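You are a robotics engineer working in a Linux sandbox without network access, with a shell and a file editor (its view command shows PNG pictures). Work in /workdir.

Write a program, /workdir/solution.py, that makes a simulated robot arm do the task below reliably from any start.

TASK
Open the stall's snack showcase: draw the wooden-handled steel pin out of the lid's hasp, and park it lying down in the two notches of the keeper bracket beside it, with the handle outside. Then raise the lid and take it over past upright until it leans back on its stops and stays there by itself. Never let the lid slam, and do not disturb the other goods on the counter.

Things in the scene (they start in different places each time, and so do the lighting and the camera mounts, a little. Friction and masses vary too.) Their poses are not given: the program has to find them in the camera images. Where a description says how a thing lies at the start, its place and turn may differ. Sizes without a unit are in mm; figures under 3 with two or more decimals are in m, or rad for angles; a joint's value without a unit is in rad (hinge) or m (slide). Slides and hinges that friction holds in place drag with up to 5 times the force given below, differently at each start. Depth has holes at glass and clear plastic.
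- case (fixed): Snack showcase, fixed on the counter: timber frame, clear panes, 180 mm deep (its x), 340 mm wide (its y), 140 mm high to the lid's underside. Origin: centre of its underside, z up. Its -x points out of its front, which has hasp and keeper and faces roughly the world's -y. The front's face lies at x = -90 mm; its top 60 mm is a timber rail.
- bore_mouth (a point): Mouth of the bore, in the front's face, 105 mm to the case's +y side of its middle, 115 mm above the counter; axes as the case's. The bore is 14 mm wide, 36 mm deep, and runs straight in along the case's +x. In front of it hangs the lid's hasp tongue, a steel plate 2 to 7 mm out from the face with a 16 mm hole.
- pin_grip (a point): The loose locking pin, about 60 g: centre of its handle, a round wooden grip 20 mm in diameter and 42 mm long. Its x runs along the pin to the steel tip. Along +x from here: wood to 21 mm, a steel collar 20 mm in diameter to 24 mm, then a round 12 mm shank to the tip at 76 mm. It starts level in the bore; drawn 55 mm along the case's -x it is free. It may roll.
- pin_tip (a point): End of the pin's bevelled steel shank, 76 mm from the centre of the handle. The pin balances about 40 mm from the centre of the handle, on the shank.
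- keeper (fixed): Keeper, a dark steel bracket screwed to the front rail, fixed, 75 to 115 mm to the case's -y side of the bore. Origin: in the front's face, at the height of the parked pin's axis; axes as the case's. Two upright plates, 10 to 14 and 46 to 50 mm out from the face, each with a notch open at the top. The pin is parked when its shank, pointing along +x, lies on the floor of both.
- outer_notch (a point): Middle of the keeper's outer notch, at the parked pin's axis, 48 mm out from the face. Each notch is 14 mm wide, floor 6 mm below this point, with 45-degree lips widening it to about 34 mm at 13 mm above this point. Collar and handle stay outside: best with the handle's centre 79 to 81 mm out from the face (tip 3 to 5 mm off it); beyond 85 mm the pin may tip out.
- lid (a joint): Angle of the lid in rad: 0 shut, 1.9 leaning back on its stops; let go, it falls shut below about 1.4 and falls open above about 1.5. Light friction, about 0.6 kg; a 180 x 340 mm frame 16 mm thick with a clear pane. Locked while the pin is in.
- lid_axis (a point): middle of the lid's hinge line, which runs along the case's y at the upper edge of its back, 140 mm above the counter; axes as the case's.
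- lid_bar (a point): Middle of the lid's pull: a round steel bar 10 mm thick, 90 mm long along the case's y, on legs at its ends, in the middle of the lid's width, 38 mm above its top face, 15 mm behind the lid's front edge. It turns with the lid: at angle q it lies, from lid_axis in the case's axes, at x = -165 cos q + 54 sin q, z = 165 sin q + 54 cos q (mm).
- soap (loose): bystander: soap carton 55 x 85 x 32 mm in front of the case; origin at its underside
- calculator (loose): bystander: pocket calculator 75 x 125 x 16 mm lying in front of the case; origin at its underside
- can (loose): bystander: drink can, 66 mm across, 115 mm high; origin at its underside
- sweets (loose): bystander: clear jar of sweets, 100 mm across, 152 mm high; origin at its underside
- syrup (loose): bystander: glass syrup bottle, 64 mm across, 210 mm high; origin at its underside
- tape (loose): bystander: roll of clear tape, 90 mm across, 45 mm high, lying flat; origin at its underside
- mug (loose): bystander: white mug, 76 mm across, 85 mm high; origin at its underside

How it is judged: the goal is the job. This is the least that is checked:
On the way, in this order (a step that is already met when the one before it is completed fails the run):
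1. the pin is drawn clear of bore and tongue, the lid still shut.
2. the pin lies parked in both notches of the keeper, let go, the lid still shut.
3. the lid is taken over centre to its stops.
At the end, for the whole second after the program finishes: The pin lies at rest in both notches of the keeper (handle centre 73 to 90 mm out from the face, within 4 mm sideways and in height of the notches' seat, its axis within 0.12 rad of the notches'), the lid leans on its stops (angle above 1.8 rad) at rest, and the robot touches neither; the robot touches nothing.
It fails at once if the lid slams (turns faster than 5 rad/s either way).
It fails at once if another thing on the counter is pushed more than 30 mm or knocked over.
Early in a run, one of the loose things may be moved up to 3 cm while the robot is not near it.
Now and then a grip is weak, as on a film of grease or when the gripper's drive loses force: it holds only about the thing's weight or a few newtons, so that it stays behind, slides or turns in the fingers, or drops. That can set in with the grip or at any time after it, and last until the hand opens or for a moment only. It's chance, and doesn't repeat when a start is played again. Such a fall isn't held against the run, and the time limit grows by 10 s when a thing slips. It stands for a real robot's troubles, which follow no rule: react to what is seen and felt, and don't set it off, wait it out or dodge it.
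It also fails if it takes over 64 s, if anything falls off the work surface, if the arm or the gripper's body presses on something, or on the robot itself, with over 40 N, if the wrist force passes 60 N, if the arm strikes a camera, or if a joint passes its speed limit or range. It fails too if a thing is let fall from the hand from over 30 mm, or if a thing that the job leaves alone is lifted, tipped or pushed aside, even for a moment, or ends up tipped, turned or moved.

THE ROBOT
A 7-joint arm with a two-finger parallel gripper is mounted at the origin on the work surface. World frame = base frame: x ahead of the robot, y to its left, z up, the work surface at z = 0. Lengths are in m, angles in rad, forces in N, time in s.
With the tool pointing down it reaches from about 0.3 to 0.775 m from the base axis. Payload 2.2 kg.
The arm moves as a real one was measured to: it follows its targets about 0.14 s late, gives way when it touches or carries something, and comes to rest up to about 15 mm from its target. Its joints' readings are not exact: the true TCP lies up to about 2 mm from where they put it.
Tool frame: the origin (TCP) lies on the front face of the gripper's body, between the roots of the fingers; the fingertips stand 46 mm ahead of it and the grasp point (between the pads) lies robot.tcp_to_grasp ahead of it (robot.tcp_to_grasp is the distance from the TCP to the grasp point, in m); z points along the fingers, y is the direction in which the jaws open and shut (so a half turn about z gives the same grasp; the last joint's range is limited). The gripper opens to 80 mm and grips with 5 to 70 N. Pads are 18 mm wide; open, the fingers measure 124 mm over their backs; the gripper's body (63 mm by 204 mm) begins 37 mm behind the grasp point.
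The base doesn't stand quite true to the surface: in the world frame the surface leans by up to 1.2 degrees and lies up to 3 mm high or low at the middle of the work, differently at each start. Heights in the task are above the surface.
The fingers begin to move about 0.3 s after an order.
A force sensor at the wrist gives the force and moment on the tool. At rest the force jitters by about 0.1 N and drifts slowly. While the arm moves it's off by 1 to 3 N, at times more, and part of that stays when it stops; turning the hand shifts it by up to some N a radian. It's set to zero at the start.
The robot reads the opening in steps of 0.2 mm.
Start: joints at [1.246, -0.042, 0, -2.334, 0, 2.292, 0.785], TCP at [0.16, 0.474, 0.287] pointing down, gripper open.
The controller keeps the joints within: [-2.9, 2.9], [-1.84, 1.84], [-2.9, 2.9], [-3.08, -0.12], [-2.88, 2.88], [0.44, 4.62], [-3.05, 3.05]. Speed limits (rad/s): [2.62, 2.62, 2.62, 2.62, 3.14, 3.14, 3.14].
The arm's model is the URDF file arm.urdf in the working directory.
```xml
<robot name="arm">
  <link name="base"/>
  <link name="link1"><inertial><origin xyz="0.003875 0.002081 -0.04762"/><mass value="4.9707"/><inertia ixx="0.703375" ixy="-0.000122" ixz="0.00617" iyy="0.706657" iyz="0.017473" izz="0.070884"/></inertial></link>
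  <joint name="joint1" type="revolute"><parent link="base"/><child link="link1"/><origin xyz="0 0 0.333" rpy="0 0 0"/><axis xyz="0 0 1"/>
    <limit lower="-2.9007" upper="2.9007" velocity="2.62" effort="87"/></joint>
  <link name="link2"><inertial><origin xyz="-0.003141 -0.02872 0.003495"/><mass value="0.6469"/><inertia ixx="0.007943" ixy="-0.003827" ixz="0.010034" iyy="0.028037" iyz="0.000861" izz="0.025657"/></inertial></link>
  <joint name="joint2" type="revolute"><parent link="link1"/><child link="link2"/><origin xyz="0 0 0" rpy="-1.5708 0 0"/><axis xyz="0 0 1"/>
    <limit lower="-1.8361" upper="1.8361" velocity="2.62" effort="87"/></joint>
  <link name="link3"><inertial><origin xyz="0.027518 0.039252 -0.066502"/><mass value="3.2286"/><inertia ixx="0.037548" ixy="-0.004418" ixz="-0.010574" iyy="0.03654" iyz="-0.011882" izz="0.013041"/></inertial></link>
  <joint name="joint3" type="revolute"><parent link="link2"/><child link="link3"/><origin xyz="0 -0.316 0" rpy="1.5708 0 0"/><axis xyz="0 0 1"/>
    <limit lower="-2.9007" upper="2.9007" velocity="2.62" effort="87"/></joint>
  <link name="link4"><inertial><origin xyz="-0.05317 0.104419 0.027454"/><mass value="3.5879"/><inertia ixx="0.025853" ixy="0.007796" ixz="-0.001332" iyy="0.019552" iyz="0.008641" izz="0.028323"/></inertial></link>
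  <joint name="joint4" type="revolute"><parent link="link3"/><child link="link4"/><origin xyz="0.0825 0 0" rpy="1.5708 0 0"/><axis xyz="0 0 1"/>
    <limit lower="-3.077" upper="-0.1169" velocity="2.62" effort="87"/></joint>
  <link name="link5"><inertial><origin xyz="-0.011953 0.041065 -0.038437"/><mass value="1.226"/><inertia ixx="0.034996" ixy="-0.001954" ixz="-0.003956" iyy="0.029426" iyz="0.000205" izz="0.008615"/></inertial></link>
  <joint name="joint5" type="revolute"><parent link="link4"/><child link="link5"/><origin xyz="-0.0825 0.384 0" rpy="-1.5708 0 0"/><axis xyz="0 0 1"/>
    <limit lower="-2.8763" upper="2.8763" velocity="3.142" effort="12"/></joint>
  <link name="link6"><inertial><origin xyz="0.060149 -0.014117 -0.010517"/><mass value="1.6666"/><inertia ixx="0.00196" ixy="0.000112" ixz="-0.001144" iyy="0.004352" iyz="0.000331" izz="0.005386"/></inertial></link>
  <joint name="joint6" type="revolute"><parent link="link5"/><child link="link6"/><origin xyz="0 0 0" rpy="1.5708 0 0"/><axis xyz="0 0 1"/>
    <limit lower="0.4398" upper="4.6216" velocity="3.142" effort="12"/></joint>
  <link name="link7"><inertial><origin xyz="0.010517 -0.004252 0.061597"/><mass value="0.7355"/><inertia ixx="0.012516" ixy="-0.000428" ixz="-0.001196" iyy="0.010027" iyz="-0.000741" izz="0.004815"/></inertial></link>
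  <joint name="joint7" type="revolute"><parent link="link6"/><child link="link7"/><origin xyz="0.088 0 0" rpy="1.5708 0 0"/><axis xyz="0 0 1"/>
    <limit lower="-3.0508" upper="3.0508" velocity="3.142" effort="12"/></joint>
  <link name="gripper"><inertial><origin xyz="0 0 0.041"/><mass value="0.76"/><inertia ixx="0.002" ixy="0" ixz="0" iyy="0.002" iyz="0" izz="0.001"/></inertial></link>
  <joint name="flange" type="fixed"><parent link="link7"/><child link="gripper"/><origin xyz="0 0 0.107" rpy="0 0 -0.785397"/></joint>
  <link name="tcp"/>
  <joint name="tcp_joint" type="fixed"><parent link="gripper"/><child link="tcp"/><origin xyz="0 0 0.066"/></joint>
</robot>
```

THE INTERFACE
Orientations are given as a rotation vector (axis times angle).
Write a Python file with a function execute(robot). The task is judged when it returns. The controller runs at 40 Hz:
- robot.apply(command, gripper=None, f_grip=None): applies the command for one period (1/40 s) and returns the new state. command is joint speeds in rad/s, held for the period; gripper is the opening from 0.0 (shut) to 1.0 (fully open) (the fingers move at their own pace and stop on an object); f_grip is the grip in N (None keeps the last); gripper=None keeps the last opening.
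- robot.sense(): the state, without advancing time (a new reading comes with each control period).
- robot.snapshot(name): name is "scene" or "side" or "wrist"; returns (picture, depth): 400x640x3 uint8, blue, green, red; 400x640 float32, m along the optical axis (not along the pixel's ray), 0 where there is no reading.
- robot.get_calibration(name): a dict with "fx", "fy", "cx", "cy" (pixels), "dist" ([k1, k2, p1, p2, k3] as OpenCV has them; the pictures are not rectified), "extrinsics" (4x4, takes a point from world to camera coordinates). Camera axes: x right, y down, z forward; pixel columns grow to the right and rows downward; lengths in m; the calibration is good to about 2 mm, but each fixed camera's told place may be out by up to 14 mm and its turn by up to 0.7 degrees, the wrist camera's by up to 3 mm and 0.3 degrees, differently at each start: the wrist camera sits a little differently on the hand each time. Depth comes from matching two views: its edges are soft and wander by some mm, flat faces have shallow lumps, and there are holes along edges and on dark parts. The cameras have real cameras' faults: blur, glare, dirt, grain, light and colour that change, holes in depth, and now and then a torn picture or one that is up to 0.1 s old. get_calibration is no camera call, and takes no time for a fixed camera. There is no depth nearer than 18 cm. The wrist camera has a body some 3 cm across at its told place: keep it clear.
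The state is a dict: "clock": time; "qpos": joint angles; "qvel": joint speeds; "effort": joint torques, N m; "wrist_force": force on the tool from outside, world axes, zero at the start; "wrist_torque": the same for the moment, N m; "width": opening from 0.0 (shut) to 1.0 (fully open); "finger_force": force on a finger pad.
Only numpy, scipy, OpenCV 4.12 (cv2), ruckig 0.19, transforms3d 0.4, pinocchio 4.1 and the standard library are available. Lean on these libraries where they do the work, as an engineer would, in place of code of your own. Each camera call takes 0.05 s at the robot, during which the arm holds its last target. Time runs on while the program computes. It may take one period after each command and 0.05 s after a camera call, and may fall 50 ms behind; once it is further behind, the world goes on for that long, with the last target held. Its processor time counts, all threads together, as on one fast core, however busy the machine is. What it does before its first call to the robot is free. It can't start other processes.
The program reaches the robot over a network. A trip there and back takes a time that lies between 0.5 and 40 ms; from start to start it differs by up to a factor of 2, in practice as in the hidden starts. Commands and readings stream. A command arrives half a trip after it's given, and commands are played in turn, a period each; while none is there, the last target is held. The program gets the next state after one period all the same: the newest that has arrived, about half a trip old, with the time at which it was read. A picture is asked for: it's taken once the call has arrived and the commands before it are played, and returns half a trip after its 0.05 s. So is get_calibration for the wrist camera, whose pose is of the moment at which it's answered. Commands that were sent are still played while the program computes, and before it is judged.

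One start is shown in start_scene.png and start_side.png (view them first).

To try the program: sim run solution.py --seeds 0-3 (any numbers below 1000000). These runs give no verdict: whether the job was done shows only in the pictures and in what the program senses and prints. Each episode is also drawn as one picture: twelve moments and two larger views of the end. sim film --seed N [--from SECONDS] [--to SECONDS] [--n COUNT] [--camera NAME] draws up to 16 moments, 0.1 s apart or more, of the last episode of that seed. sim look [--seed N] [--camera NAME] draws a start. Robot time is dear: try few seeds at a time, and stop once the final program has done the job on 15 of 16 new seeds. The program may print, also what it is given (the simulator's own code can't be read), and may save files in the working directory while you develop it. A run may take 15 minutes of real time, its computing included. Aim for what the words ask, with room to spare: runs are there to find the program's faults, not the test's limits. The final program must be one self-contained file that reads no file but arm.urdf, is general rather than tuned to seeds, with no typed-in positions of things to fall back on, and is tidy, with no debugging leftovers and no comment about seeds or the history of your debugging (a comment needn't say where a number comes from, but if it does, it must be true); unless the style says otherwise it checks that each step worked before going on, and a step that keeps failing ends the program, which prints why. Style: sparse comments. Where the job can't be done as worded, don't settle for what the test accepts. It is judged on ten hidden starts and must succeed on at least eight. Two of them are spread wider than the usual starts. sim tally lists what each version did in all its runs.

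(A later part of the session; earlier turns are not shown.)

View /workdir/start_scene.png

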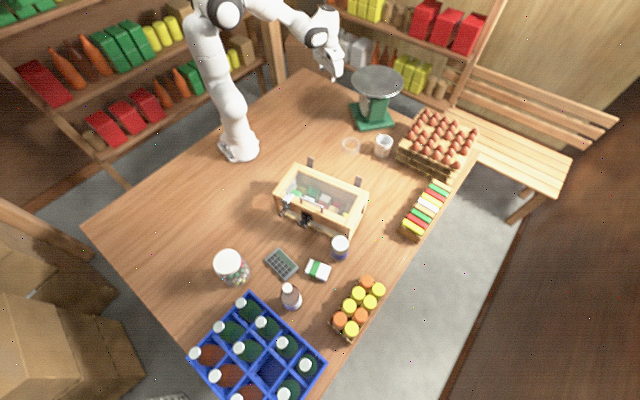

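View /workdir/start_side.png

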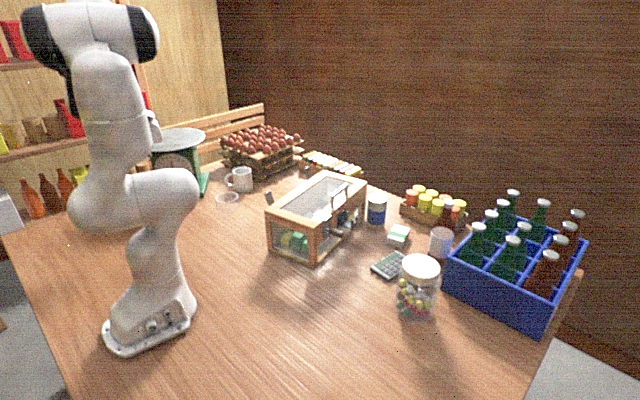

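```bash
cd /workdir && md5sum solution.py && wc -l solution.py && sed -n 1,560p solution.py
```

```bash
cd /workdir && sed -n 560,1200p solution.py
```

```text
89ad8058ab80c0b19f231c37ffaaef6b  solution.py
1102 solution.py
"""Draw the showcase's locking pin, park it in the keeper, and lay the lid back on its stops."""
from collections import deque, namedtuple
from functools import cache, partial
from itertools import islice, product

import cv2
import numpy as np
import pinocchio as pin
from scipy.optimize import least_squares
from scipy.spatial.transform import Rotation

cv2.setNumThreads(1)

DT = 0.025
Q_MIN = np.array([-2.9, -1.84, -2.9, -3.08, -2.88, 0.44, -3.05]) + 0.08
Q_MAX = np.array([2.9, 1.84, 2.9, -0.12, 2.88, 4.62, 3.05]) - 0.08
FULL_OPENING = 0.08

# The arm's controller and friction, fitted to its joint torques.
JOINT_STIFFNESS = np.diag([40.0, 30, 50, 25, 35, 25, 10])
JOINT_DAMPING = np.diag([4.0, 6, 5, 5, 3, 2, 1])
HAND_STIFFNESS = np.diag([400.0] * 3 + [15.0] * 3)
HAND_DAMPING = np.diag([37.0] * 3 + [2.0] * 3)
ROTOR_INERTIA = np.diag([0.25, 0.35, 0.2, 0.14, 0.03, 0.055, 0.03])
FRICTION = np.array([0.9, 1.4, 0.8, 0.87, 1.05, 0.5, 0.4])
SAG = np.array([0, -1.4, 0, 0.75, 0, 0.1, 0])

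# Case frame.
FACE_X = -0.09
BORE_Y, BORE_Z = 0.105, 0.115
HINGE = np.array([0.09, 0, 0.14])
LID_TOP = 0.156
LID_OPEN = 1.9
PARKED_X = FACE_X - 0.080

# Pin frame.
HANDLE_RADIUS, BUTT_RADIUS, SHANK_RADIUS = 0.010, 0.0092, 0.006
BUTT_X, COLLAR_X, TIP_X = -0.021, 0.024, 0.076

DRAWN = 0.1
PIN_TILT = 0.4
PIN_OPENING = 0.046
PIN_GRIP = 50.0
PIVOT_GRIP = 6.0
STROKE = 0.125
CARRY_HEIGHT = 0.2
ROLLS = (0, 0.2, 0.35, -0.25, 0.5)
LOOKOUTS = ((-0.12, 0.04), (-0.17, 0.17), (-0.26, 0.1), (-0.19, -0.08), (-0.135, 0.03))
FIRST_SLANT = 0.75
BAR_GRIP = 30.0
LID_PULL = 3.0

Sighting = namedtuple("Sighting", "place pose")


class Failure(Exception):
    """The job cannot go on."""


class Setback(Exception):
    """A step went wrong and may be tried again."""


def pose(rotation, position):
    T = np.eye(4)
    T[:3, :3], T[:3, 3] = rotation, position
    return T


def turn(axis, angle):
    return Rotation.from_euler(axis, angle).as_matrix()


def shift(x=0.0, y=0.0, z=0.0):
    return pose(np.eye(3), (x, y, z))


def transform(T, points):
    return points @ T[:3, :3].T + T[:3, 3]


def ease(s):
    return s ** 3 * (10 - 15 * s + 6 * s * s)


def blend(A, B, s):
    rotation = A[:3, :3] @ pin.exp3(s * pin.log3(A[:3, :3].T @ B[:3, :3]))
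    return pose(rotation, (1 - s) * A[:3, 3] + s * B[:3, 3])


class Arm:
    """Servo for the grasp point, with feedforward against the arm's lag and friction.

    While compliant is set the integrator rests, so that contact forces stay small.
    """

    def __init__(self, robot):
        self.robot = robot
        self.model = pin.buildModelFromUrdf("arm.urdf")
        self.data = self.model.createData()
        self.tcp = self.model.getFrameId("tcp")
        self.flange = self.model.getFrameId("gripper")
        self.tool = shift(z=robot.tcp_to_grasp)
        self.state = robot.sense()
        self.target = np.array(self.state["qpos"])
        self.refs = deque([self.target] * 4, maxlen=4)
        self.forces = deque([np.array(self.state["wrist_force"])], maxlen=5)
        self.zero = np.zeros(3)
        self.bias = SAG.copy()
        self.push = np.zeros(7)
        self.load = np.zeros(3)
        self.compliant = False
        self.opening, self.grip = FULL_OPENING, 20.0

    def fk(self, q):
        pin.framesForwardKinematics(self.model, self.data, q)
        return self.data.oMf[self.tcp].homogeneous @ self.tool

    def jacobian(self, q, frame):
        return pin.computeFrameJacobian(self.model, self.data, q, frame, pin.LOCAL_WORLD_ALIGNED)

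    def ik(self, T, q, steps=40):
        """Joints near q for a hand pose; the third joint, the elbow's swivel, stays as it is."""
        goal = T @ np.linalg.inv(self.tool)
        for _ in range(steps):
            now = self.fk(q) @ np.linalg.inv(self.tool)
            error = np.r_[goal[:3, 3] - now[:3, 3], pin.log3(goal[:3, :3] @ now[:3, :3].T)]
            if np.abs(error).max() < 1e-6:
                break
            J = self.jacobian(q, self.tcp)
            J[:, 2] = 0
            dq = J.T @ np.linalg.solve(J @ J.T + 1e-6 * np.eye(6), error)
            q = np.clip(q + dq * min(1, 0.3 / np.abs(dq).max()), Q_MIN, Q_MAX)
        return q

    def posture(self, T, swivel=0.0):
        """Elbow-up joints for a hand pose, or None if it is out of reach."""
        bearing = np.arctan2(T[1, 3], T[0, 3])
        roll = np.pi / 4 + bearing - np.arctan2(T[1, 0], T[0, 0])
        roll = (roll + np.pi) % (2 * np.pi) - np.pi
        q = self.ik(T, np.array([bearing - swivel, 0.2, swivel, -2.1, 0, 2.2, np.clip(roll, -2.8, 2.8)]))
        return q if self.attains(q, T) else None

    def attains(self, q, T):
        return np.abs(self.fk(q) - T).max() < 0.001 and -2.97 < q[3] < -0.65

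    def trace(self, poses, swivel):
        """Joints along a path, or None if it leaves the arm's reach."""
        joints = [self.posture(poses[0], swivel)]
        if joints[0] is None:
            return None
        for T in poses[1:]:
            joints.append(self.ik(T, joints[-1], 6))
            if not self.attains(joints[-1], T):
                return None
        return np.array(joints)

    def wrist_joints(self, q):
        pin.forwardKinematics(self.model, self.data, q)
        return np.array([self.data.oMi[joint].translation for joint in (6, 7)])

    @property
    def hand(self):
        return self.fk(np.array(self.state["qpos"]))

    @property
    def goal(self):
        return self.fk(self.refs[-1])

    @property
    def width(self):
        return self.state["width"] * FULL_OPENING

    @property
    def force(self):
        return np.mean(list(self.forces)[-4:], axis=0) - self.zero

    def tare(self):
        self.hold(0.1)
        self.zero = np.mean(self.forces, axis=0)

    def bumped(self):
        return np.linalg.norm(self.force) > 7

    def relax(self):
        """Stop pressing: aim for where the hand is."""
        self.move(self.hand, 0.3)

    def step(self, q):
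        refs = self.refs
        refs.append(q)
        speed = (refs[3] - refs[2]) / DT
        accel = np.clip((refs[3] - 2 * refs[2] + refs[1]) / DT ** 2, -5, 5)
        error = 0.6 * refs[0] + 0.4 * refs[1] - self.state["qpos"]
        J = self.jacobian(q, self.flange)
        K = JOINT_STIFFNESS + J.T @ HAND_STIFFNESS @ J
        D = JOINT_DAMPING + J.T @ HAND_DAMPING @ J
        M = pin.crba(self.model, self.data, q) + ROTOR_INERTIA
        limit = np.array([6, 6, 6, 5, 2, 2, 1])
        if not self.compliant:
            self.bias = np.clip(self.bias + 3.0 * DT * (K @ error), SAG - limit, SAG + limit)
        self.push += 0.5 * (np.clip(speed / 0.01 + error / 0.0012, -1, 1) - self.push)
        torque = D @ speed + M @ accel + 0.85 * FRICTION * self.push + self.bias
        torque += self.jacobian(q, self.tcp)[:3].T @ self.load
        target = np.clip(q + 0.5 * error + np.linalg.solve(K, torque), Q_MIN - 0.05, Q_MAX + 0.05)
        command = np.clip((target - self.target) / DT, -2.2, 2.2)
        self.target = self.target + command * DT
        self.state = self.robot.apply(command, self.opening / FULL_OPENING, self.grip)
        self.forces.append(np.array(self.state["wrist_force"]))

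    def hold(self, seconds):
        for _ in range(round(seconds / DT)):
            self.step(self.refs[-1])

    def settle(self, tolerance=0.001, timeout=0.8):
        self.hold(0.1)
        for _ in range(round(timeout / DT)):
            off = np.linalg.norm(self.hand[:3, 3] - self.goal[:3, 3])
            if off < tolerance and np.abs(self.state["qvel"]).max() < 0.02:
                break
            self.hold(DT)

    def swing(self, T, lift=0.0, swivel=0.0):
        """Move in joint space, over an arch of the given height."""
        start = self.refs[-1]
        end = self.posture(T, swivel)
        if end is None:
            raise Failure("a pose is out of the arm's reach")
        middle = (start + end) / 2
        arch = self.ik(shift(z=lift) @ self.fk(middle), middle) - middle
        n = round((0.7 + np.max(np.abs(end - start) / (1, 1, 1, 1, 1.2, 1.2, 1.35))) / DT)
        for s in ease(np.arange(1, n + 1) / n):
            self.step(start + s * (end - start) + 4 * s * (1 - s) * arch)

    def follow(self, path, seconds, soft=None, stop=None):
        """Track path(0..1), yielding to force along the unit vectors in soft; False if stopped."""
        n = round(seconds / DT)
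        offset, drift = np.zeros(3), np.zeros(3)
        for s in ease(np.arange(1, n + 1) / n):
            if soft is not None:
                force = soft @ self.force
                excess = np.clip(force - np.clip(force, -1.5, 1.5), -8, 8)
                drift += 0.3 * (0.0025 * excess @ soft - drift)
                offset += drift * DT
            q = self.ik(shift(*offset) @ path(s), self.refs[-1], 3)
            periods = int(np.abs(q - self.refs[-1]).max() / (1.9 * DT)) + 1
            if periods > 3:
                raise Failure("a path leads out of the arm's reach")
            for part in np.linspace(self.refs[-1], q, periods + 1)[1:]:
                self.step(part)
            if stop is not None and stop():
                return False
        return True

    def move(self, T, seconds=None, **options):
        start = self.goal
        if seconds is None:
            distance = np.linalg.norm(T[:3, 3] - start[:3, 3])
            angle = np.linalg.norm(pin.log3(start[:3, :3].T @ T[:3, :3]))
            seconds = 0.4 + max(1.7 * np.sqrt(distance), 1.1 * angle)
        return self.follow(lambda s: blend(start, T, s), seconds, **options)

    def fingers(self, opening, grip=None, soft=None):
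        """Order an opening and wait until the fingers have come to rest."""
        self.opening, self.grip = opening, grip or self.grip
        widths = deque(maxlen=5)

        def resting():
            widths.append(self.width)
            return len(widths) == 5 and np.ptp(widths) < 0.0003

        self.hold(0.4)
        self.move(self.goal, 1.5, soft=soft, stop=resting)


class Camera:
    def __init__(self, robot, name):
        self.robot, self.name = robot, name
        c = robot.get_calibration(name)
        self.matrix = np.array([[c["fx"], 0, c["cx"]], [0, c["fy"], c["cy"]], [0, 0, 1]])
        self.dist = np.array(c["dist"])
        pixels = np.mgrid[:400, :640][::-1].reshape(2, -1).T.astype(np.float32)
        rays = cv2.undistortPoints(pixels[:, None], self.matrix, self.dist)[:, 0]
        self.rays = np.c_[rays, np.ones(len(rays), np.float32)]

    def view(self, frames=1):
        shots = [self.robot.snapshot(self.name) for _ in range(frames)]
        place = np.linalg.inv(self.robot.get_calibration(self.name)["extrinsics"])
        return View(self, place, shots)


class View:
    def __init__(self, camera, place, shots):
        self.camera, self.place = camera, place
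        self.picture = shots[-1][0]
        depths = np.sort([depth.ravel() for _, depth in shots], axis=0)
        self.depth = depths[len(shots) // 2]

    def points(self, frame=np.eye(4)):
        seen = self.depth > 0
        return transform(np.linalg.inv(frame) @ self.place, self.camera.rays[seen] * self.depth[seen, None])

    def on_plane(self, frame, z):
        """Where each pixel's ray meets the frame's plane at height z, and the height read there."""
        T = np.linalg.inv(frame) @ self.place
        rays = self.camera.rays @ T[:3, :3].T
        height = np.where(self.depth > 0, T[2, 3] + rays[:, 2] * self.depth, np.nan)
        return T[:2, 3] + rays[:, :2] * ((z - T[2, 3]) / rays[:, 2:]), height


def within(points, x=(-9, 9), y=(-9, 9), z=(-9, 9)):
    low, high = np.array([x, y, z]).T
    return points[((points > low) & (points < high)).all(axis=1)]


def counter_frame(points):
    """A frame whose xy plane is the counter."""
    points = within(points[::7], z=(-0.045, 0.045))
    if len(points) < 500:
        raise Failure("the counter is not in view")
    A = np.c_[points[:, :2], np.ones(len(points))]
    keep = np.abs(points[:, 2] - np.median(points[:, 2])) < 0.015
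    for tolerance in (0.008, 0.005, 0.003, 0.003):
        plane = np.linalg.lstsq(A[keep], points[keep, 2], rcond=None)[0]
        keep = np.abs(points[:, 2] - A @ plane) < tolerance
    return pose(pin.exp3(np.array([plane[1], -plane[0], 0])), (0, 0, plane[2]))


def locate_case(views):
    """Match the lid's frame to what the fixed cameras see at its height."""
    cell, corner = 0.005, np.array([0.0, -0.5])
    grid = np.zeros((200, 200), np.float32)
    for view in views:
        points = within(view.points(), x=(0.15, 0.9), y=(-0.45, 0.45))
        points = transform(np.linalg.inv(counter_frame(points)), points)
        top = within(points, z=(LID_TOP - 0.014, LID_TOP + 0.01))
        column, row = ((top[:, :2] - corner) / cell).round().astype(int).T
        seen = np.zeros_like(grid)
        seen[row, column] = 1
        grid += cv2.dilate(seen, np.ones((3, 3))) / len(views)
    y, x = np.mgrid[-45:46, -45:46] * cell
    fits = []
    for yaw in np.pi / 2 + np.arange(-1.0, 1.01, 0.04):
        along, across = x * np.cos(yaw) + y * np.sin(yaw), y * np.cos(yaw) - x * np.sin(yaw)
        outside = np.maximum(np.abs(along) - 0.09, np.abs(across) - 0.17)
        frame = (outside > -0.03) & (outside < 0)
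        kernel = frame - 0.5 * ((outside > 0.005) & (outside < 0.025)) - 0.3 * (outside < -0.045)
        score = cv2.filter2D(grid, -1, kernel / frame.sum(), borderType=cv2.BORDER_CONSTANT)
        _, best, _, place = cv2.minMaxLoc(score)
        fits.append((best, yaw, place))
    best, yaw, place = max(fits)
    if best < 0.45:
        return None
    return pose(turn("z", yaw), np.r_[corner + cell * np.array(place), 0])


def align_case(view, case):
    """Set the case frame on the counter and square to the front's face."""
    counter = counter_frame(view.points())
    local = np.linalg.inv(counter) @ case
    case = counter @ pose(turn("z", np.arctan2(local[1, 0], local[0, 0])), np.r_[local[:2, 3], 0])
    face = within(view.points(case), x=(FACE_X - 0.04, FACE_X + 0.04), y=(-0.15, 0.15), z=(0.095, 0.146))
    if len(face) < 300:
        return None
    x, y = face[:, 0], face[:, 1]
    lines = []
    for slope in np.arange(-0.15, 0.151, 0.01):
        counts, edges = np.histogram(x - slope * y, bins=60, range=(FACE_X - 0.06, FACE_X + 0.06))
        counts = counts[1:] + counts[:-1]
        lines.append((counts.max(), slope, edges[counts.argmax() + 1]))
    line = max(lines)[1:]
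    for tolerance in (0.003, 0.002, 0.002):
        keep = np.abs(x - np.polyval(line, y)) < tolerance
        line = np.polyfit(y[keep], x[keep], 1)
    if np.ptp(y[keep]) < 0.2:
        return None
    return case @ shift(x=line[1]) @ pose(turn("z", -np.arctan(line[0])), (0, 0, 0)) @ shift(x=-FACE_X)


def keeper_y(view, case):
    """Middle of the keeper's outline against the counter; holes in depth count as keeper."""
    spots, height = view.on_plane(case, BORE_Z - 0.025)
    strip = (np.abs(spots[:, 0] - FACE_X + 0.029) < 0.008) & (np.abs(spots[:, 1] - 0.01) < 0.055)
    y, solid = spots[strip, 1], ~(height[strip] < 0.06)
    centres = np.arange(-0.016, 0.036, 0.001)
    middle = centres[np.argmax([solid[np.abs(y - c) < 0.016].mean() for c in centres])]
    near = np.abs(y - middle) < 0.023
    if not 0.45 < solid[near].mean() < 0.9:
        return None
    return y[near & solid].mean()


def pin_pose(centre, yaw=0.0, pitch=0.0):
    return pose(pin.exp3(np.array([0, 0, yaw])) @ pin.exp3(np.array([0, pitch, 0])), centre)


def pin_distance(local):
    """Signed distance from the pin's surface, for points in its frame."""
    radius = np.hypot(local[:, 1], local[:, 2])
    parts = ((BUTT_X, COLLAR_X, HANDLE_RADIUS), (BUTT_X, TIP_X, SHANK_RADIUS))
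    return np.min([np.max([start - local[:, 0], local[:, 0] - end, radius - r], axis=0)
                   for start, end, r in parts], axis=0)


def explained(T, points):
    return np.mean(np.abs(pin_distance(transform(np.linalg.inv(T), points))) < 0.002)


def fit_pin(points, guess, level=False):
    """Fit the pin to the points near a guessed pose; None if they do not show its handle."""
    T = guess
    for reach in (0.009, 0.004):
        local = transform(np.linalg.inv(T), points)
        local = local[(pin_distance(local) < reach) & (local[:, 2] > -0.002)]
        if len(local) < 80:
            return None
        local = local[::len(local) // 800 + 1]

        def misfit(p):
            moved = pin_pose((0, p[0], p[1]), *p[2:])
            return pin_distance((local - moved[:3, 3]) @ moved[:3, :3])

        p = least_squares(misfit, np.zeros(2 if level else 4), loss="cauchy", f_scale=0.001,
                          x_scale="jac", max_nfev=20).x
        T = T @ pin_pose((0, p[0], p[1]), *p[2:])
        local = within(transform(np.linalg.inv(T), points), x=(-0.04, 0.035), z=(0.0065, 0.013))
        crest = local[np.abs(np.hypot(local[:, 1], local[:, 2]) - HANDLE_RADIUS) < 0.002, 0]
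        if len(crest) < 60:
            return None
        near, far = np.percentile(crest, [10, 60])
        T = T @ shift(x=near - 0.2 * (far - near) - BUTT_X)
    return T if 0.014 < far - near < 0.03 else None


def pin_at_front(points, y, reach, clear_of, level=False):
    """The pin, if its handle sticks out from the front near the given y."""
    points = within(points, x=(FACE_X - 0.14, FACE_X - 0.011), y=(y - reach, y + reach), z=(0.085, 0.17))
    handle = within(points, x=(FACE_X - 0.14, FACE_X - clear_of), z=(0.095, 0.17))
    if len(handle) < 100:
        return None
    guess = np.median(handle, axis=0) - (0, 0, 0.008)
    guess[0] = np.percentile(handle[:, 0], 3) - BUTT_X
    for pitch in (0,) if level else (0, 0.4, -0.25):
        T = fit_pin(points, pin_pose(guess, 0, pitch), level)
        if T is not None and explained(T, handle) > 0.6:
            return T
    return None


def pin_on_counter(points):
    """The pin, found as a narrow ridge on the counter or on something flat."""
    cell, corner, unknown = 0.002, np.array([-0.5, -0.4]), 1.0
    points = within(points, x=(-0.499, 0.099), y=(-0.399, 0.449), z=(-0.01, 0.06))
    points = points[(points[:, 0] < FACE_X - 0.003) | (np.abs(points[:, 1]) > 0.173)]
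    index = tuple(((points[:, :2] - corner) / cell).astype(int).T)
    height = np.full((300, 425), unknown, np.float32)
    np.minimum.at(height, index, points[:, 2].astype(np.float32))
    ground = cv2.morphologyEx(height, cv2.MORPH_OPEN, np.ones((17, 17)))
    ridge = ((height < unknown) & (height - ground > 0.005)).astype(np.uint8)
    bare = (height < 0.004).astype(np.uint8)
    for operation in (cv2.MORPH_CLOSE, cv2.MORPH_OPEN):
        ridge = cv2.morphologyEx(ridge, operation, np.ones((3, 3)))
    count, labels, stats, _ = cv2.connectedComponentsWithStats(ridge)
    best, best_score = None, 0.78
    for label in range(1, count):
        if not 100 < stats[label, cv2.CC_STAT_AREA] < 1000:
            continue
        blob = points[(labels[index] == label) & (points[:, 2] > ground[index] + 0.005)]
        middle = blob.mean(axis=0)
        nearby = points[np.linalg.norm(points - middle, axis=1) < 0.1]
        axis = np.linalg.svd(blob[:, :2] - middle[:2], full_matrices=False)[2][0]
        if np.ptp(blob[:, :2] @ axis) < 0.07:
            continue
        for direction in (axis, -axis):
            along = (blob[:, :2] - middle[:2]) @ direction
            butt = np.percentile(along, 2)
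            top = np.percentile(blob[along < butt + 0.04, 2], 80)
            centre = np.r_[middle[:2] + (butt - BUTT_X) * direction, top - HANDLE_RADIUS]
            guess = pin_pose(centre, np.arctan2(direction[1], direction[0]), 0.06)
            T = fit_pin(nearby[nearby[:, 2] > 0.005], guess)
            if T is None:
                continue
            spine = transform(T, np.linspace((BUTT_X + 0.004, 0, 0), (TIP_X - 0.006, 0, 0), 30))
            cells = np.clip(((spine[:, :2] - corner) / cell).astype(int), 0, np.array(height.shape) - 1)
            score = explained(T, blob) - 2 * bare[tuple(cells.T)].mean()
            if score > best_score:
                best, best_score = T, score
    return best


def sight_pin(points, keeper):
    if (found := pin_at_front(points, keeper, 0.03, 0.056)) is not None:
        return Sighting("keeper", found)
    if (found := pin_at_front(points, BORE_Y, 0.025, 0.012)) is not None:
        return Sighting("bore", found)
    if (found := pin_on_counter(points)) is not None:
        return Sighting("counter", found)
    return None


def handle_end(view, handle, reach=36):
    """Offset in pixels of the handle's end face from where a pin pose puts it, and the match's strength."""
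    angles = np.linspace(0, 2 * np.pi, 72, endpoint=False)
    rim = np.c_[np.full(72, BUTT_X), BUTT_RADIUS * np.cos(angles), BUTT_RADIUS * np.sin(angles)]
    rim = transform(np.linalg.inv(view.place) @ handle, rim)
    outline = cv2.projectPoints(rim, np.zeros(3), np.zeros(3), view.camera.matrix, view.camera.dist)[0][:, 0]
    tangents = (np.roll(outline, -1, axis=0) - np.roll(outline, 1, axis=0)) @ (1, 1j)
    corners = outline.round().astype(int) - reach
    origin, size = corners.min(axis=0), np.ptp(corners, axis=0) + 2 * reach + 1
    patch = cv2.getRectSubPix(view.picture, size.tolist(), (origin + (size - 1) / 2).tolist(), patchType=cv2.CV_32F)
    colour = np.log(patch + 10)
    colour = cv2.GaussianBlur(3 * colour - 2 * colour.mean(axis=2, keepdims=True), (0, 0), 1.5)
    down, right = np.gradient(colour, axis=(0, 1))
    slope = right + 1j * down
    # Squared directions make the match blind to which side of an edge is the brighter.
    edges = (slope ** 2).sum(axis=2) / (np.linalg.norm(slope, axis=2) + 0.015) ** 2
    normals = -(tangents / np.abs(tangents)) ** 2
    score = np.mean([(edges[v:v + 2 * reach + 1, u:u + 2 * reach + 1] * normal.conj()).real
                     for (u, v), normal in zip(corners - origin, normals)], axis=0)
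    _, best, _, place = cv2.minMaxLoc(score)
    return np.array(place) - reach, best


def lid_is_open(view, case):
    """Whether the lid's frame is seen leaning on its stops."""
    lid = case @ pose(turn("y", LID_OPEN), HINGE)
    frame = within(view.points(lid), x=(-0.19, -0.09), y=(-0.185, 0.185), z=(-0.025, 0.035))
    return len(frame) > 200


def box_points(low, high):
    axes = [np.linspace(a, b, int(np.ceil((b - a) / 0.011)) + 1) for a, b in zip(low, high)]
    points = np.stack(np.meshgrid(*axes), axis=-1).reshape(-1, 3)
    return points[(np.isclose(points, low) | np.isclose(points, high)).any(axis=1)]


PIN_POINTS = np.vstack([box_points((BUTT_X, -0.01, -0.01), (COLLAR_X, 0.01, 0.01)),
                        box_points((COLLAR_X, -0.006, -0.006), (TIP_X, 0.006, 0.006))])


@cache
def finger_points(opening):
    half = opening / 2
    finger = np.vstack([box_points((-0.009, half, -0.01), (0.009, half + 0.012, 0.009)),
                        box_points((-0.01, half, -0.037), (0.01, half + 0.022, -0.02))])
    return np.vstack([finger, finger * (1, -1, 1)])


class Surroundings:
    """What the hand must keep clear of, in the case frame."""

    CELL, CORNER = 0.005, np.array([-0.7, -0.6])

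    def __init__(self, keeper, camera):
        self.boxes = np.array([
            [(FACE_X, -0.17, -1), (0.09, 0.17, LID_TOP)],
            [(FACE_X - 0.007, BORE_Y - 0.016, 0.09), (FACE_X, BORE_Y + 0.016, 0.16)],
            [(FACE_X - 0.05, keeper - 0.023, 0.085), (FACE_X, keeper + 0.023, 0.131)],
            [(-0.08, -0.05, LID_TOP), (-0.07, 0.05, 0.2)]])
        self.body = np.vstack([
```

```text
        self.body = np.vstack([
            box_points((-0.0315, -0.102, -0.103), (0.0315, 0.102, -0.037)),
            box_points((-0.042, -0.042, -0.16), (0.042, 0.042, -0.103)),
            box_points(camera - 0.018, camera + 0.018)])
        self.tall = np.zeros((220, 240), np.float32)
        self.low = np.zeros_like(self.tall)

    def cells(self, points):
        cells = ((points[:, :2] - self.CORNER) / self.CELL).astype(int)
        return tuple(np.clip(cells, 0, np.array(self.tall.shape) - 1).T)

    def heights(self, points, lowest, margin, least):
        """Height map of the loose things, from cells that have at least so many points."""
        points = within(points, x=(-0.69, 0.1), y=(-0.59, 0.59), z=(lowest, 0.26))
        x, y, z = points.T
        case = (x > FACE_X - 0.012 - margin) & (np.abs(y) < 0.176 + margin)
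        fittings = (x > FACE_X - 0.11 - margin) & (np.abs(y - 0.045) < 0.09 + margin) & (z > 0.035)
        points = points[~case & ~fittings]
        height, count = np.zeros_like(self.tall), np.zeros_like(self.tall)
        np.maximum.at(height, self.cells(points), points[:, 2].astype(np.float32))
        np.add.at(count, self.cells(points), 1)
        height[cv2.boxFilter(count, -1, (3, 3), normalize=False) < least] = 0
        size = 2 * round(margin / self.CELL) + 1
        return cv2.dilate(height, cv2.getStructuringElement(cv2.MORPH_ELLIPSE, (size, size)))

    def note_tall(self, points):
        self.tall = np.maximum(self.tall, self.heights(points, 0.07, 0.025, 7))

    def note_low(self, points, sighting):
        if sighting is not None:
            points = points[pin_distance(transform(np.linalg.inv(sighting.pose), points)) > 0.012]
        self.low = self.heights(points, 0.007, 0.005, 50)

    def clear(self, points, margin=0.005):
        inside = (points[:, None] > self.boxes[:, 0] - margin) & (points[:, None] < self.boxes[:, 1] + margin)
        cells = self.cells(points)
        height = np.maximum(self.tall[cells], self.low[cells])
        return not inside.all(axis=2).any() and not ((height > 0) & (points[:, 2] < height + margin)).any()

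    def hand_clear(self, T, opening):
        body, fingers = transform(T, self.body), transform(T, finger_points(opening))
        return body[:, 2].min() > 0.01 and self.clear(fingers, 0.002) and self.clear(body)


def hand_on_pin(tilt, position=(0, 0, 0), roll=0.0):
    """Hand pose with its jaws along y and its camera toward -x, leaning to -x by tilt and to +y by roll."""
    return pose(turn("yx", (-tilt, -roll)) @ np.diag([-1.0, 1, -1]), position)


def hand_on_bar(angle, last_slant, lean):
    """Hand pose on the lid's bar, slanted toward the lid's front edge and leaning along the bar.

    The slant puts one jaw across the bar's path, so the lid's weight does not hang on friction.
    """
    gain = last_slant - FIRST_SLANT
    slant = FIRST_SLANT + gain * np.tanh(angle / gain)
    rotation = turn("y", -slant) @ turn("z", -np.pi / 2) @ np.diag([1.0, -1, -1]) @ turn("y", lean)
    return pose(turn("y", angle), HINGE) @ pose(rotation, (-0.165, 0.012, 0.054)) @ shift(z=0.002)


class Job:
    """Poses are in the case frame, except where they go to the arm."""

    def __init__(self, robot):
        self.arm = Arm(robot)
        self.fixed = [Camera(robot, "scene"), Camera(robot, "side")]
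        self.wrist = Camera(robot, "wrist")
        self.case = self.keeper = self.around = None
        self.seat_z = BORE_Z
        self.grasp = self.end_in_picture = None
        self.search_from = LOOKOUTS[0]

    @property
    def hand(self):
        return np.linalg.inv(self.case) @ self.arm.hand

    @property
    def goal(self):
        return np.linalg.inv(self.case) @ self.arm.goal

    @property
    def held(self):
        """The pin's pose if it has not moved in the fingers."""
        return self.hand @ np.linalg.inv(self.grasp)

    @property
    def force(self):
        return self.case[:3, :3].T @ self.arm.force

    def report(self, message):
        print(f"{self.arm.state['clock']:.1f} s: {message}")

    def axes(self, names):
        return self.case[:3, ["xyz".index(name) for name in names]].T

    def move(self, T, seconds=None, **options):
        return self.arm.move(self.case @ T, seconds, **options)

    def reachable(self, *poses):
        return all(self.arm.posture(self.case @ T) is not None for T in poses)

    def feasible(self, T, opening):
        if np.linalg.norm((self.case @ T)[:2, 3]) < 0.27 or not self.around.hand_clear(T, opening):
            return False
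        q = self.arm.posture(self.case @ T)
        if q is None:
            return False
        joints = transform(np.linalg.inv(self.case), self.arm.wrist_joints(q))
        return self.around.clear(np.vstack([box_points(joint - 0.05, joint + 0.05) for joint in joints]))

    def lookout(self, x, y):
        """A pose from which the wrist camera looks down at the front, or None."""
        poses = (pin_pose((x, y, 0.29), yaw) @ hand_on_pin(0) for yaw in (0, 0.2, 0.4, 0.6))
        return next((T for T in poses if self.reachable(T)), None)

    def look(self):
        self.arm.settle(0.003, 0.4)
        self.arm.hold(0.15)
        return self.wrist.view(3)

    def survey(self):
        for _ in range(3):
            views = [camera.view() for camera in self.fixed]
            self.case = locate_case(views)
            if self.case is not None:
                break
        else:
            raise Failure("the case was not found")
        for lift, x, y in ((0.07, -0.12, 0.04), (0, -0.135, 0.03), (0, -0.11, 0.05)):
            viewpoint = self.lookout(x, y)
            if viewpoint is None:
                raise Failure("the case is out of the arm's reach")
            self.arm.swing(self.case @ viewpoint, lift)
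            view = self.look()
            case = align_case(view, self.case)
            found = None if case is None else pin_at_front(view.points(case), BORE_Y, 0.035, 0.012, level=True)
            if found is None or abs(found[2, 3] - BORE_Z) > 0.006:
                continue
            self.case = case @ shift(y=found[1, 3] - BORE_Y)
            self.keeper = keeper_y(view, self.case)
            if self.keeper is not None:
                break
        else:
            raise Failure("the front, the pin or the keeper was not made out")
        found[1, 3] = BORE_Y
        self.seat_z = found[2, 3]
        self.around = Surroundings(self.keeper, (np.linalg.inv(self.arm.hand) @ view.place)[:3, 3])
        for fixed in views:
            self.around.note_tall(within(fixed.points(self.case), x=(-0.7, FACE_X), y=(-0.6, 0.35)))
        self.around.note_low(view.points(self.case), None)
        return Sighting("bore", found)

    def find_pin(self):
        self.arm.opening = FULL_OPENING
        places, self.search_from = dict.fromkeys((self.search_from,) + LOOKOUTS), LOOKOUTS[0]
        for x, y in places:
            viewpoint = self.lookout(x, y)
            if viewpoint is None:
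                continue
            self.travel(viewpoint)
            points = self.look().points(self.case)
            sighting = sight_pin(points, self.keeper)
            if sighting is not None:
                self.around.note_low(points, sighting)
                return sighting
        raise Failure("the pin is nowhere to be seen")

    def parked(self, sighting):
        x, y, z = sighting.pose[:3, 3] - (PARKED_X, self.keeper, self.seat_z)
        return (sighting.place == "keeper" and abs(x) < 0.0045 and abs(y) < 0.004 and abs(z) < 0.003
                and sighting.pose[0, 0] > np.cos(0.1))

    def travel(self, T, height=0.23):
        """Go to T; long or turning moves pass above everything."""
        start = self.goal
        angle = np.linalg.norm(pin.log3(start[:3, :3].T @ T[:3, :3]))
        steps = [blend(start, T, s) for s in np.linspace(0.15, 0.85, 8)]
        if angle < 0.9 and all(self.around.hand_clear(step, self.arm.opening) for step in steps):
            self.move(T)
            return
        if start[2, 3] < height:
            self.move(shift(z=height - start[2, 3]) @ start)
        self.arm.swing(self.case @ shift(z=max(0, height - T[2, 3])) @ T)
        if T[2, 3] < height:
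            self.move(T)

    def close_on(self, T, opening, widths):
        arm = self.arm
        arm.opening = opening
        self.travel(T @ shift(z=-0.05))
        arm.settle(0.003, 0.3)
        arm.tare()
        if not self.move(T, 1.0, stop=arm.bumped):
            arm.relax()
            self.let_go(opening)
            raise Setback("the hand met something on its way to the pin")
        arm.settle()
        arm.tare()
        arm.fingers(0, PIN_GRIP, soft=self.axes("xyz"))
        if not widths[0] < arm.width < widths[1] or arm.state["finger_force"] < PIN_GRIP / 2:
            self.let_go(opening)
            raise Setback("the fingers got no firm hold of the handle")

    def let_go(self, opening=PIN_OPENING):
        self.arm.fingers(opening)
        self.move(self.goal @ shift(z=-0.05))

    def end_offset(self):
        return handle_end(self.wrist.view(), self.case @ self.held)

    def unmoved(self, tolerance=9):
        """Whether the pin still sits in the fingers as it was gripped."""
        if self.dropped():
            return False
        for _ in range(3):
            offset, match = self.end_offset()
            if match > 0.3 and np.linalg.norm(offset - self.end_in_picture) < tolerance:
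                return True
        return False

    def dropped(self):
        return self.arm.width < 0.008

    def grip_pin(self, found, T, opening=PIN_OPENING):
        self.close_on(T, opening, (0.016, 0.023))
        self.grasp = np.linalg.inv(found) @ T
        self.end_in_picture = np.median([self.end_offset()[0] for _ in range(3)], axis=0)

    def grip_at_front(self, found):
        for roll in ROLLS:
            T = found @ hand_on_pin(PIN_TILT, roll=roll)
            if self.reachable(T, T @ shift(z=-0.05), shift(x=FACE_X - DRAWN - found[0, 3]) @ T):
                self.grip_pin(found, T)
                return
        raise Failure("the pin is out of the arm's reach")

    def draw(self, found):
        """Pull the pin from the bore, with a look at the grip while the bore still carries it."""
        arm = self.arm
        self.grip_at_front(found)

        def pull(x):
            distance = max(0, self.held[0, 3] - x)
            free = self.move(shift(x=-distance) @ self.goal, 0.3 + 3.5 * np.sqrt(distance), soft=self.axes("yz"),
                             stop=lambda: self.dropped() or np.linalg.norm(arm.force) > 25)
            if not free:
                arm.relax()
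                self.let_go()
                raise Setback("the pin did not come with the hand")

        if found[0, 3] > FACE_X - 0.043:
            pull(FACE_X - 0.05)
            if not self.unmoved() or arm.state["finger_force"] < PIN_GRIP / 2:
                self.let_go()
                raise Setback("the pin slipped while it was drawn")
        pull(FACE_X - DRAWN)

    def counter_grasps(self, found, alongs, tilts, skews, sides):
        """Feasible hand poses on a lying pin, the plainest first."""
        yaw = np.arctan2(found[1, 0], found[0, 0])
        choices = product(alongs, tilts, skews, sides, (PIN_OPENING, 0.034), (0, 0.003))
        ranked = sorted(choices, key=lambda c: 10 * c[0] + abs(c[1] - 0.3) + 2 * abs(c[2]) - 40 * c[4] + 200 * c[5])
        for along, tilt, skew, side, opening, shy in ranked:
            on_shank = along > COLLAR_X
            rise = 0.009 * (np.cos(tilt) + abs(np.sin(tilt))) - (0.005 if on_shank else 0.007) + shy
            opening += 0.04 * max(0, abs(skew) - 0.2) - 0.008 * on_shank
            point = transform(found, np.array([along, 0, 0])) + (0, 0, rise)
            T = pin_pose(point, yaw + skew + side) @ hand_on_pin(tilt)
            above = (shift(z=z - point[2]) @ T @ shift(z=-back) for z, back in ((0.11, 0), (0.2, 0), (0.19, 0.05)))
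            if all(self.feasible(T @ shift(z=-back), opening) for back in (0, 0.025, 0.05)) and self.reachable(*above):
                yield T, opening, skew

    def way_clear(self, stages, T, found):
        """Whether the hand at T and its pin can pass through offsets: up first, then out, then on."""
        shape = transform(found, PIN_POINTS)
        for leg, (start, end) in enumerate(zip(stages, stages[1:])):
            count = int(np.linalg.norm(np.subtract(end, start)) / 0.025) + 2
            for offset in np.linspace(start, end, count)[1:]:
                if leg > 0 and not self.around.clear(shape + offset, 0.003 if leg > 1 else -0.004):
                    return False
                if not self.around.hand_clear(shift(*offset) @ T, 0.02):
                    return False
        return True

    def lift(self, found):
        """Pick the pin off the counter in a grip that is fit for parking."""
        for T, opening, skew in self.counter_grasps(found, (0, 0.01), (0.1, 0.3, 0.5), (0, -0.25, 0.25), (0,)):
            for out in (0, -0.03, -0.06):
                stages = [(0, 0, 0), (0, 0, 0.03), (out, 0, 0.03), (out, 0, CARRY_HEIGHT)]
                if self.way_clear(stages, T, found):
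                    self.grip_pin(pose(turn("z", skew) @ found[:3, :3], found[:3, 3]), T, opening)
                    self.shuttle(stages[:3])
                    return
        self.bring_out(found)
        raise Setback("the pin had to be brought into the open first")

    def shuttle(self, stages):
        start = self.goal
        for before, offset in zip(stages, stages[1:]):
            if not np.allclose(before, offset, atol=0.001) and not self.dropped():
                self.move(shift(*offset) @ start, stop=self.dropped)

    def bring_out(self, found):
        """Take a pin that lies too close to something to where it can be picked up properly."""
        spots = [(FACE_X - x, y) for y in (0.22, 0.26, 0.18) for x in (0.15, 0.12)]
        grasps = self.counter_grasps(found, (0, 0.04, 0.06), np.arange(-0.7, 0.8, 0.2),
                                     (0, -0.4, 0.4, -0.75, 0.75, -1.0, 1.0), (0, np.pi))
        for T, opening, skew in islice(grasps, 60):
            # A skewed grip is not to be trusted with the pin's weight.
            up = 0.025 if abs(skew) < 0.5 else 0.002
            for spot, out in product(spots, (0, -0.025, -0.05)):
                x, y = spot - found[:2, 3]
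                stages = [(0, 0, 0), (0, 0, up), (out, 0, up), (out, y, up), (x, y, up), (x, y, 0.012 - found[2, 3])]
                if self.way_clear(stages[:-1], T, found) and self.feasible(shift(x, y) @ T, opening):
                    self.close_on(T, opening, (0.009, 0.06))
                    self.shuttle(stages)
                    self.let_go(opening)
                    self.search_from = (spot[0] + 0.04, spot[1])
                    return
        raise Failure("the pin lies where the hand cannot get at it")

    def trail_down(self, direction):
        """Sink under light force while moving along x, so that a hanging pin pivots on its tip."""
        arm, T = self.arm, self.goal
        start, sinking = T[0, 3], 0.0

        def path(_):
            nonlocal sinking
            height, pressing = T[2, 3], self.force[2]
            if pressing > 3:
                arm.grip = PIVOT_GRIP
            if height < TIP_X + 0.006 or arm.grip == PIVOT_GRIP:
                T[0, 3] += direction * 0.045 * DT
            # Slowly where an upright pin touches down, or it is pushed up into the palm.
            fastest = 0.0135 if TIP_X - 0.014 < height < TIP_X + 0.006 else 0.055
            sinking += 0.2 * (np.clip(0.007 * (7 - pressing), -0.06, fastest) - sinking)
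            T[2, 3] = max(0.014, height - sinking * DT)
            return self.case @ T

        arm.follow(path, 5, stop=lambda: self.dropped() or self.hand[2, 3] < 0.019 or abs(T[0, 3] - start) > STROKE)

    def set_down(self):
        """Lay a pin that has turned in the fingers on a clear part of the counter."""
        arm = self.arm
        spots = ((0.055, 0.21), (0.055, 0.24), (0.085, 0.18), (0.085, 0.21), (0.085, 0.15))
        for margin, (out, y) in product((0.05, 0.025), spots):
            x = FACE_X - out
            lane = box_points((x - STROKE - TIP_X, y - margin, 0), (x + 0.03, y + margin, 0.001))
            poses = [hand_on_pin(PIN_TILT, (x - back, y, z))
                     for back, z in ((0, 0.145), (0, 0.08), (STROKE / 2, 0.015), (STROKE, 0.015))]
            if self.around.clear(lane) and all(self.feasible(T, PIN_OPENING) for T in poses):
                break
        else:
            raise Failure("there is no clear spot to lay the pin down")
        for point in ((FACE_X - 0.13, self.goal[1, 3], 0.145), (FACE_X - 0.115, y, 0.145), (x, y, 0.125)):
            if not self.move(hand_on_pin(PIN_TILT, point), stop=self.dropped):
                return
        arm.settle(0.003, 0.3)
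        arm.tare()
        arm.compliant = True
        self.trail_down(-1)
        if self.hand[2, 3] > 0.03 and not self.dropped():
            self.trail_down(1)
        arm.relax()
        arm.compliant = False
        if self.hand[2, 3] < 0.03 and self.hand[0, 3] > FACE_X - 0.13:
            self.move(shift(x=FACE_X - 0.15 - self.goal[0, 3]) @ self.goal, stop=self.dropped)
        self.search_from = (self.goal[0, 3] + 0.04, y)
        self.let_go()

    def plan_entry(self):
        """The hand's pose on the parked pin, and the offset from there at which the pin is brought in."""
        own_roll = np.arctan2(self.grasp[2, 1], self.grasp[1, 1])
        for (out, rise), roll in product(((0.134, 0.012), (DRAWN, 0.03)), ROLLS):
            parked = pose(turn("x", -own_roll - roll), (PARKED_X, self.keeper, self.seat_z)) @ self.grasp
            entry = np.array([FACE_X - out - PARKED_X, 0, rise])
            if self.feasible(shift(*entry) @ parked, 0.02) and self.reachable(parked, parked @ shift(z=-0.05)):
                return parked, entry
        raise Failure("there is no clear way to the keeper")

    def carry(self, end):
        """Move along the front, getting clear of it early."""
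        start = self.goal

        def curve(s):
            T = blend(start, end, s)
            T[[0, 2], 3] = blend(start, end, 1 - (1 - s) ** 3)[[0, 2], 3]
            return self.case @ T

        self.arm.follow(curve, 1.2, stop=self.dropped)

    def seat(self, parked, rise):
        """Slide the shank in over the notches, feel for their floor and for the face, and let go."""
        arm = self.arm
        arm.settle(0.002, 0.3)
        arm.tare()
        if not self.unmoved():
            return False
        over = shift(x=-0.004) @ parked
        if not self.move(shift(z=rise) @ over, 1.0, stop=lambda: self.dropped() or self.force[0] < -4):
            short = PARKED_X - self.held[0, 3]
            if self.dropped() or short > 0.009:
                return False
            over = shift(x=-short - 0.004) @ parked
            self.move(shift(z=rise) @ over, 0.5)
        # From here a pin that is still in place can only slip into the notches.
        seen = self.unmoved()
        arm.compliant = True
        if not self.move(shift(z=-0.005) @ over, 1.1, soft=self.axes("y"), stop=self.dropped):
            arm.compliant = False
            return False
        arm.hold(0.1)
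        floor = self.force[2] > 1.5 and abs(self.held[2, 3] - self.seat_z) < 0.004
        self.move(shift(z=0.001) @ self.hand if floor else over, 0.3)
        seen = seen or self.unmoved(16)
        face = not self.move(shift(x=0.018) @ self.goal, 1.5, soft=self.axes("y"), stop=lambda: self.force[0] < -3.5)
        seated = seen or (floor and face and self.held[0, 3] > PARKED_X - 0.004)
        seated = seated and not self.dropped()
        self.move(shift(x=-0.002, z=0 if seated else 0.012) @ self.hand, 0.5)
        arm.compliant = False
        arm.settle(0.0007, 0.4)
        if seated:
            self.let_go()
        return seated

    def try_parking(self, sighting):
        place, found = sighting
        if place == "bore":
            self.draw(found)
        elif place == "keeper":
            self.grip_at_front(found)
            self.move(shift(z=0.015 + TIP_X * max(0, -found[2, 0])) @ self.goal)
        else:
            self.lift(found)
        parked, entry = self.plan_entry()
        if place == "counter":
            self.travel(shift(*entry) @ parked, CARRY_HEIGHT)
        else:
            self.carry(shift(*entry) @ parked)
        if self.seat(parked, entry[2]):
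            return
        if self.dropped():
            raise Setback("the pin dropped from the fingers")
        self.set_down()
        raise Setback("the pin moved in the fingers")

    def park_pin(self, sighting):
        for _ in range(6):
            try:
                self.try_parking(sighting)
            except Setback as reason:
                self.report(reason)
            sighting = self.find_pin()
            if self.parked(sighting):
                out, aside = 1000 * (FACE_X - sighting.pose[0, 3]), 1000 * (sighting.pose[1, 3] - self.keeper)
                self.report(f"the pin is parked, its handle {out:.1f} mm out and {aside:.1f} mm aside")
                return
            self.report(f"the pin is not parked yet, it is at the {sighting.place}")
        raise Failure("the pin could not be parked")

    def plan_lid(self):
        """The hand's pose by lid angle and the elbow's swivel, clear of full stretch and of a locked wrist."""
        plans = []
        slants = ((1.25, 0.3), (1.4, 0.3), (1.5, 0.2), (1.25, 0.45), (1.4, 0.45), (1.55, 0.35), (1.4, 0.58), (1.5, 0.5))
        for swivel, (slant, lean) in product((0, 0.5, -0.5, 0.9, -0.9), slants):
            grip = partial(hand_on_bar, last_slant=slant, lean=lean)
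            path = [grip(angle) for angle in np.linspace(0, LID_OPEN + 0.02, 20)]
            path = [path[0] @ shift(z=-0.05), path[0] @ shift(z=-0.025)] + path + [path[-1] @ shift(z=-0.03)]
            joints = self.arm.trace([self.case @ T for T in path], swivel)
            if joints is not None:
                strain = max(0, np.abs(np.diff(joints, axis=0)).max() - 0.26) + 0.3 * max(0, joints[-1, 3] + 1.1)
                # A strong lean brings the gripper's body close to the lid's edge.
                strain += 0.06 * (lean > 0.45)
                plans.append((strain, len(plans), grip, swivel))
                if strain == 0:
                    break
        if not plans:
            raise Failure("the lid's stops are out of the arm's reach")
        return min(plans)[2:]

    def swing_lid(self, grip, start, end, stop=None):
        """Carry the lid between two angles; returns the angle reached."""
        angle = start

        def arc(s):
            nonlocal angle
            angle = start + s * (end - start)
            tangent = self.case[:3, :3] @ turn("y", angle) @ (0.31, 0, 0.95)
            self.arm.load = tangent * LID_PULL * np.cos(angle + 0.12) * min(1, angle / 0.02)
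            return self.case @ grip(angle)

        self.arm.follow(arc, 1 + 2.4 * abs(end - start), stop=stop)
        return angle

    def try_opening(self, grip, swivel):
        """Take the lid by its bar to its stops; if it will not go, lower it again and return False."""
        arm, angle = self.arm, 0.0
        arm.opening = 0.04
        arm.swing(self.case @ grip(0) @ shift(z=-0.05), 0.01, swivel)
        arm.settle(0.003, 0.3)
        arm.tare()
        if self.move(grip(0), 1.0, stop=arm.bumped):
            arm.settle()
            arm.compliant = True
            arm.fingers(0, BAR_GRIP)
            if 0.007 < arm.width < 0.013 and arm.state["finger_force"] > BAR_GRIP / 2:
                angle = self.swing_lid(grip, 0, LID_OPEN + 0.01,
                                       lambda: arm.width < 0.004 or np.linalg.norm(arm.force) > 25)
                if angle < LID_OPEN - 0.1 and arm.width >= 0.004:
                    self.swing_lid(grip, angle, 0)
                arm.load = np.zeros(3)
                arm.hold(0.2)
        else:
            arm.relax()
        arm.fingers(0.032)
        arm.compliant = False
        far = arm.goal @ shift(z=-0.07)
        self.move(self.goal @ shift(z=-0.06 if arm.attains(arm.ik(far, arm.refs[-1]), far) else -0.03))
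        arm.settle(0.003, 0.3)
        return angle >= LID_OPEN - 0.1

    def open_lid(self):
        grip, swivel = self.plan_lid()
        for _ in range(3):
            carried = self.try_opening(grip, swivel)
            if any(lid_is_open(camera.view(), self.case) for camera in 2 * self.fixed):
                self.report("the lid leans on its stops")
                return
            if carried:
                raise Failure("the lid was taken over centre but is not seen on its stops")
            self.report("the lid did not come with the hand")
        raise Failure("the lid could not be opened")

    def run(self):
        self.park_pin(self.survey())
        self.open_lid()


def execute(robot):
    try:
        Job(robot).run()
    except Failure as reason:
        print(f"Stopped: {reason}")
```

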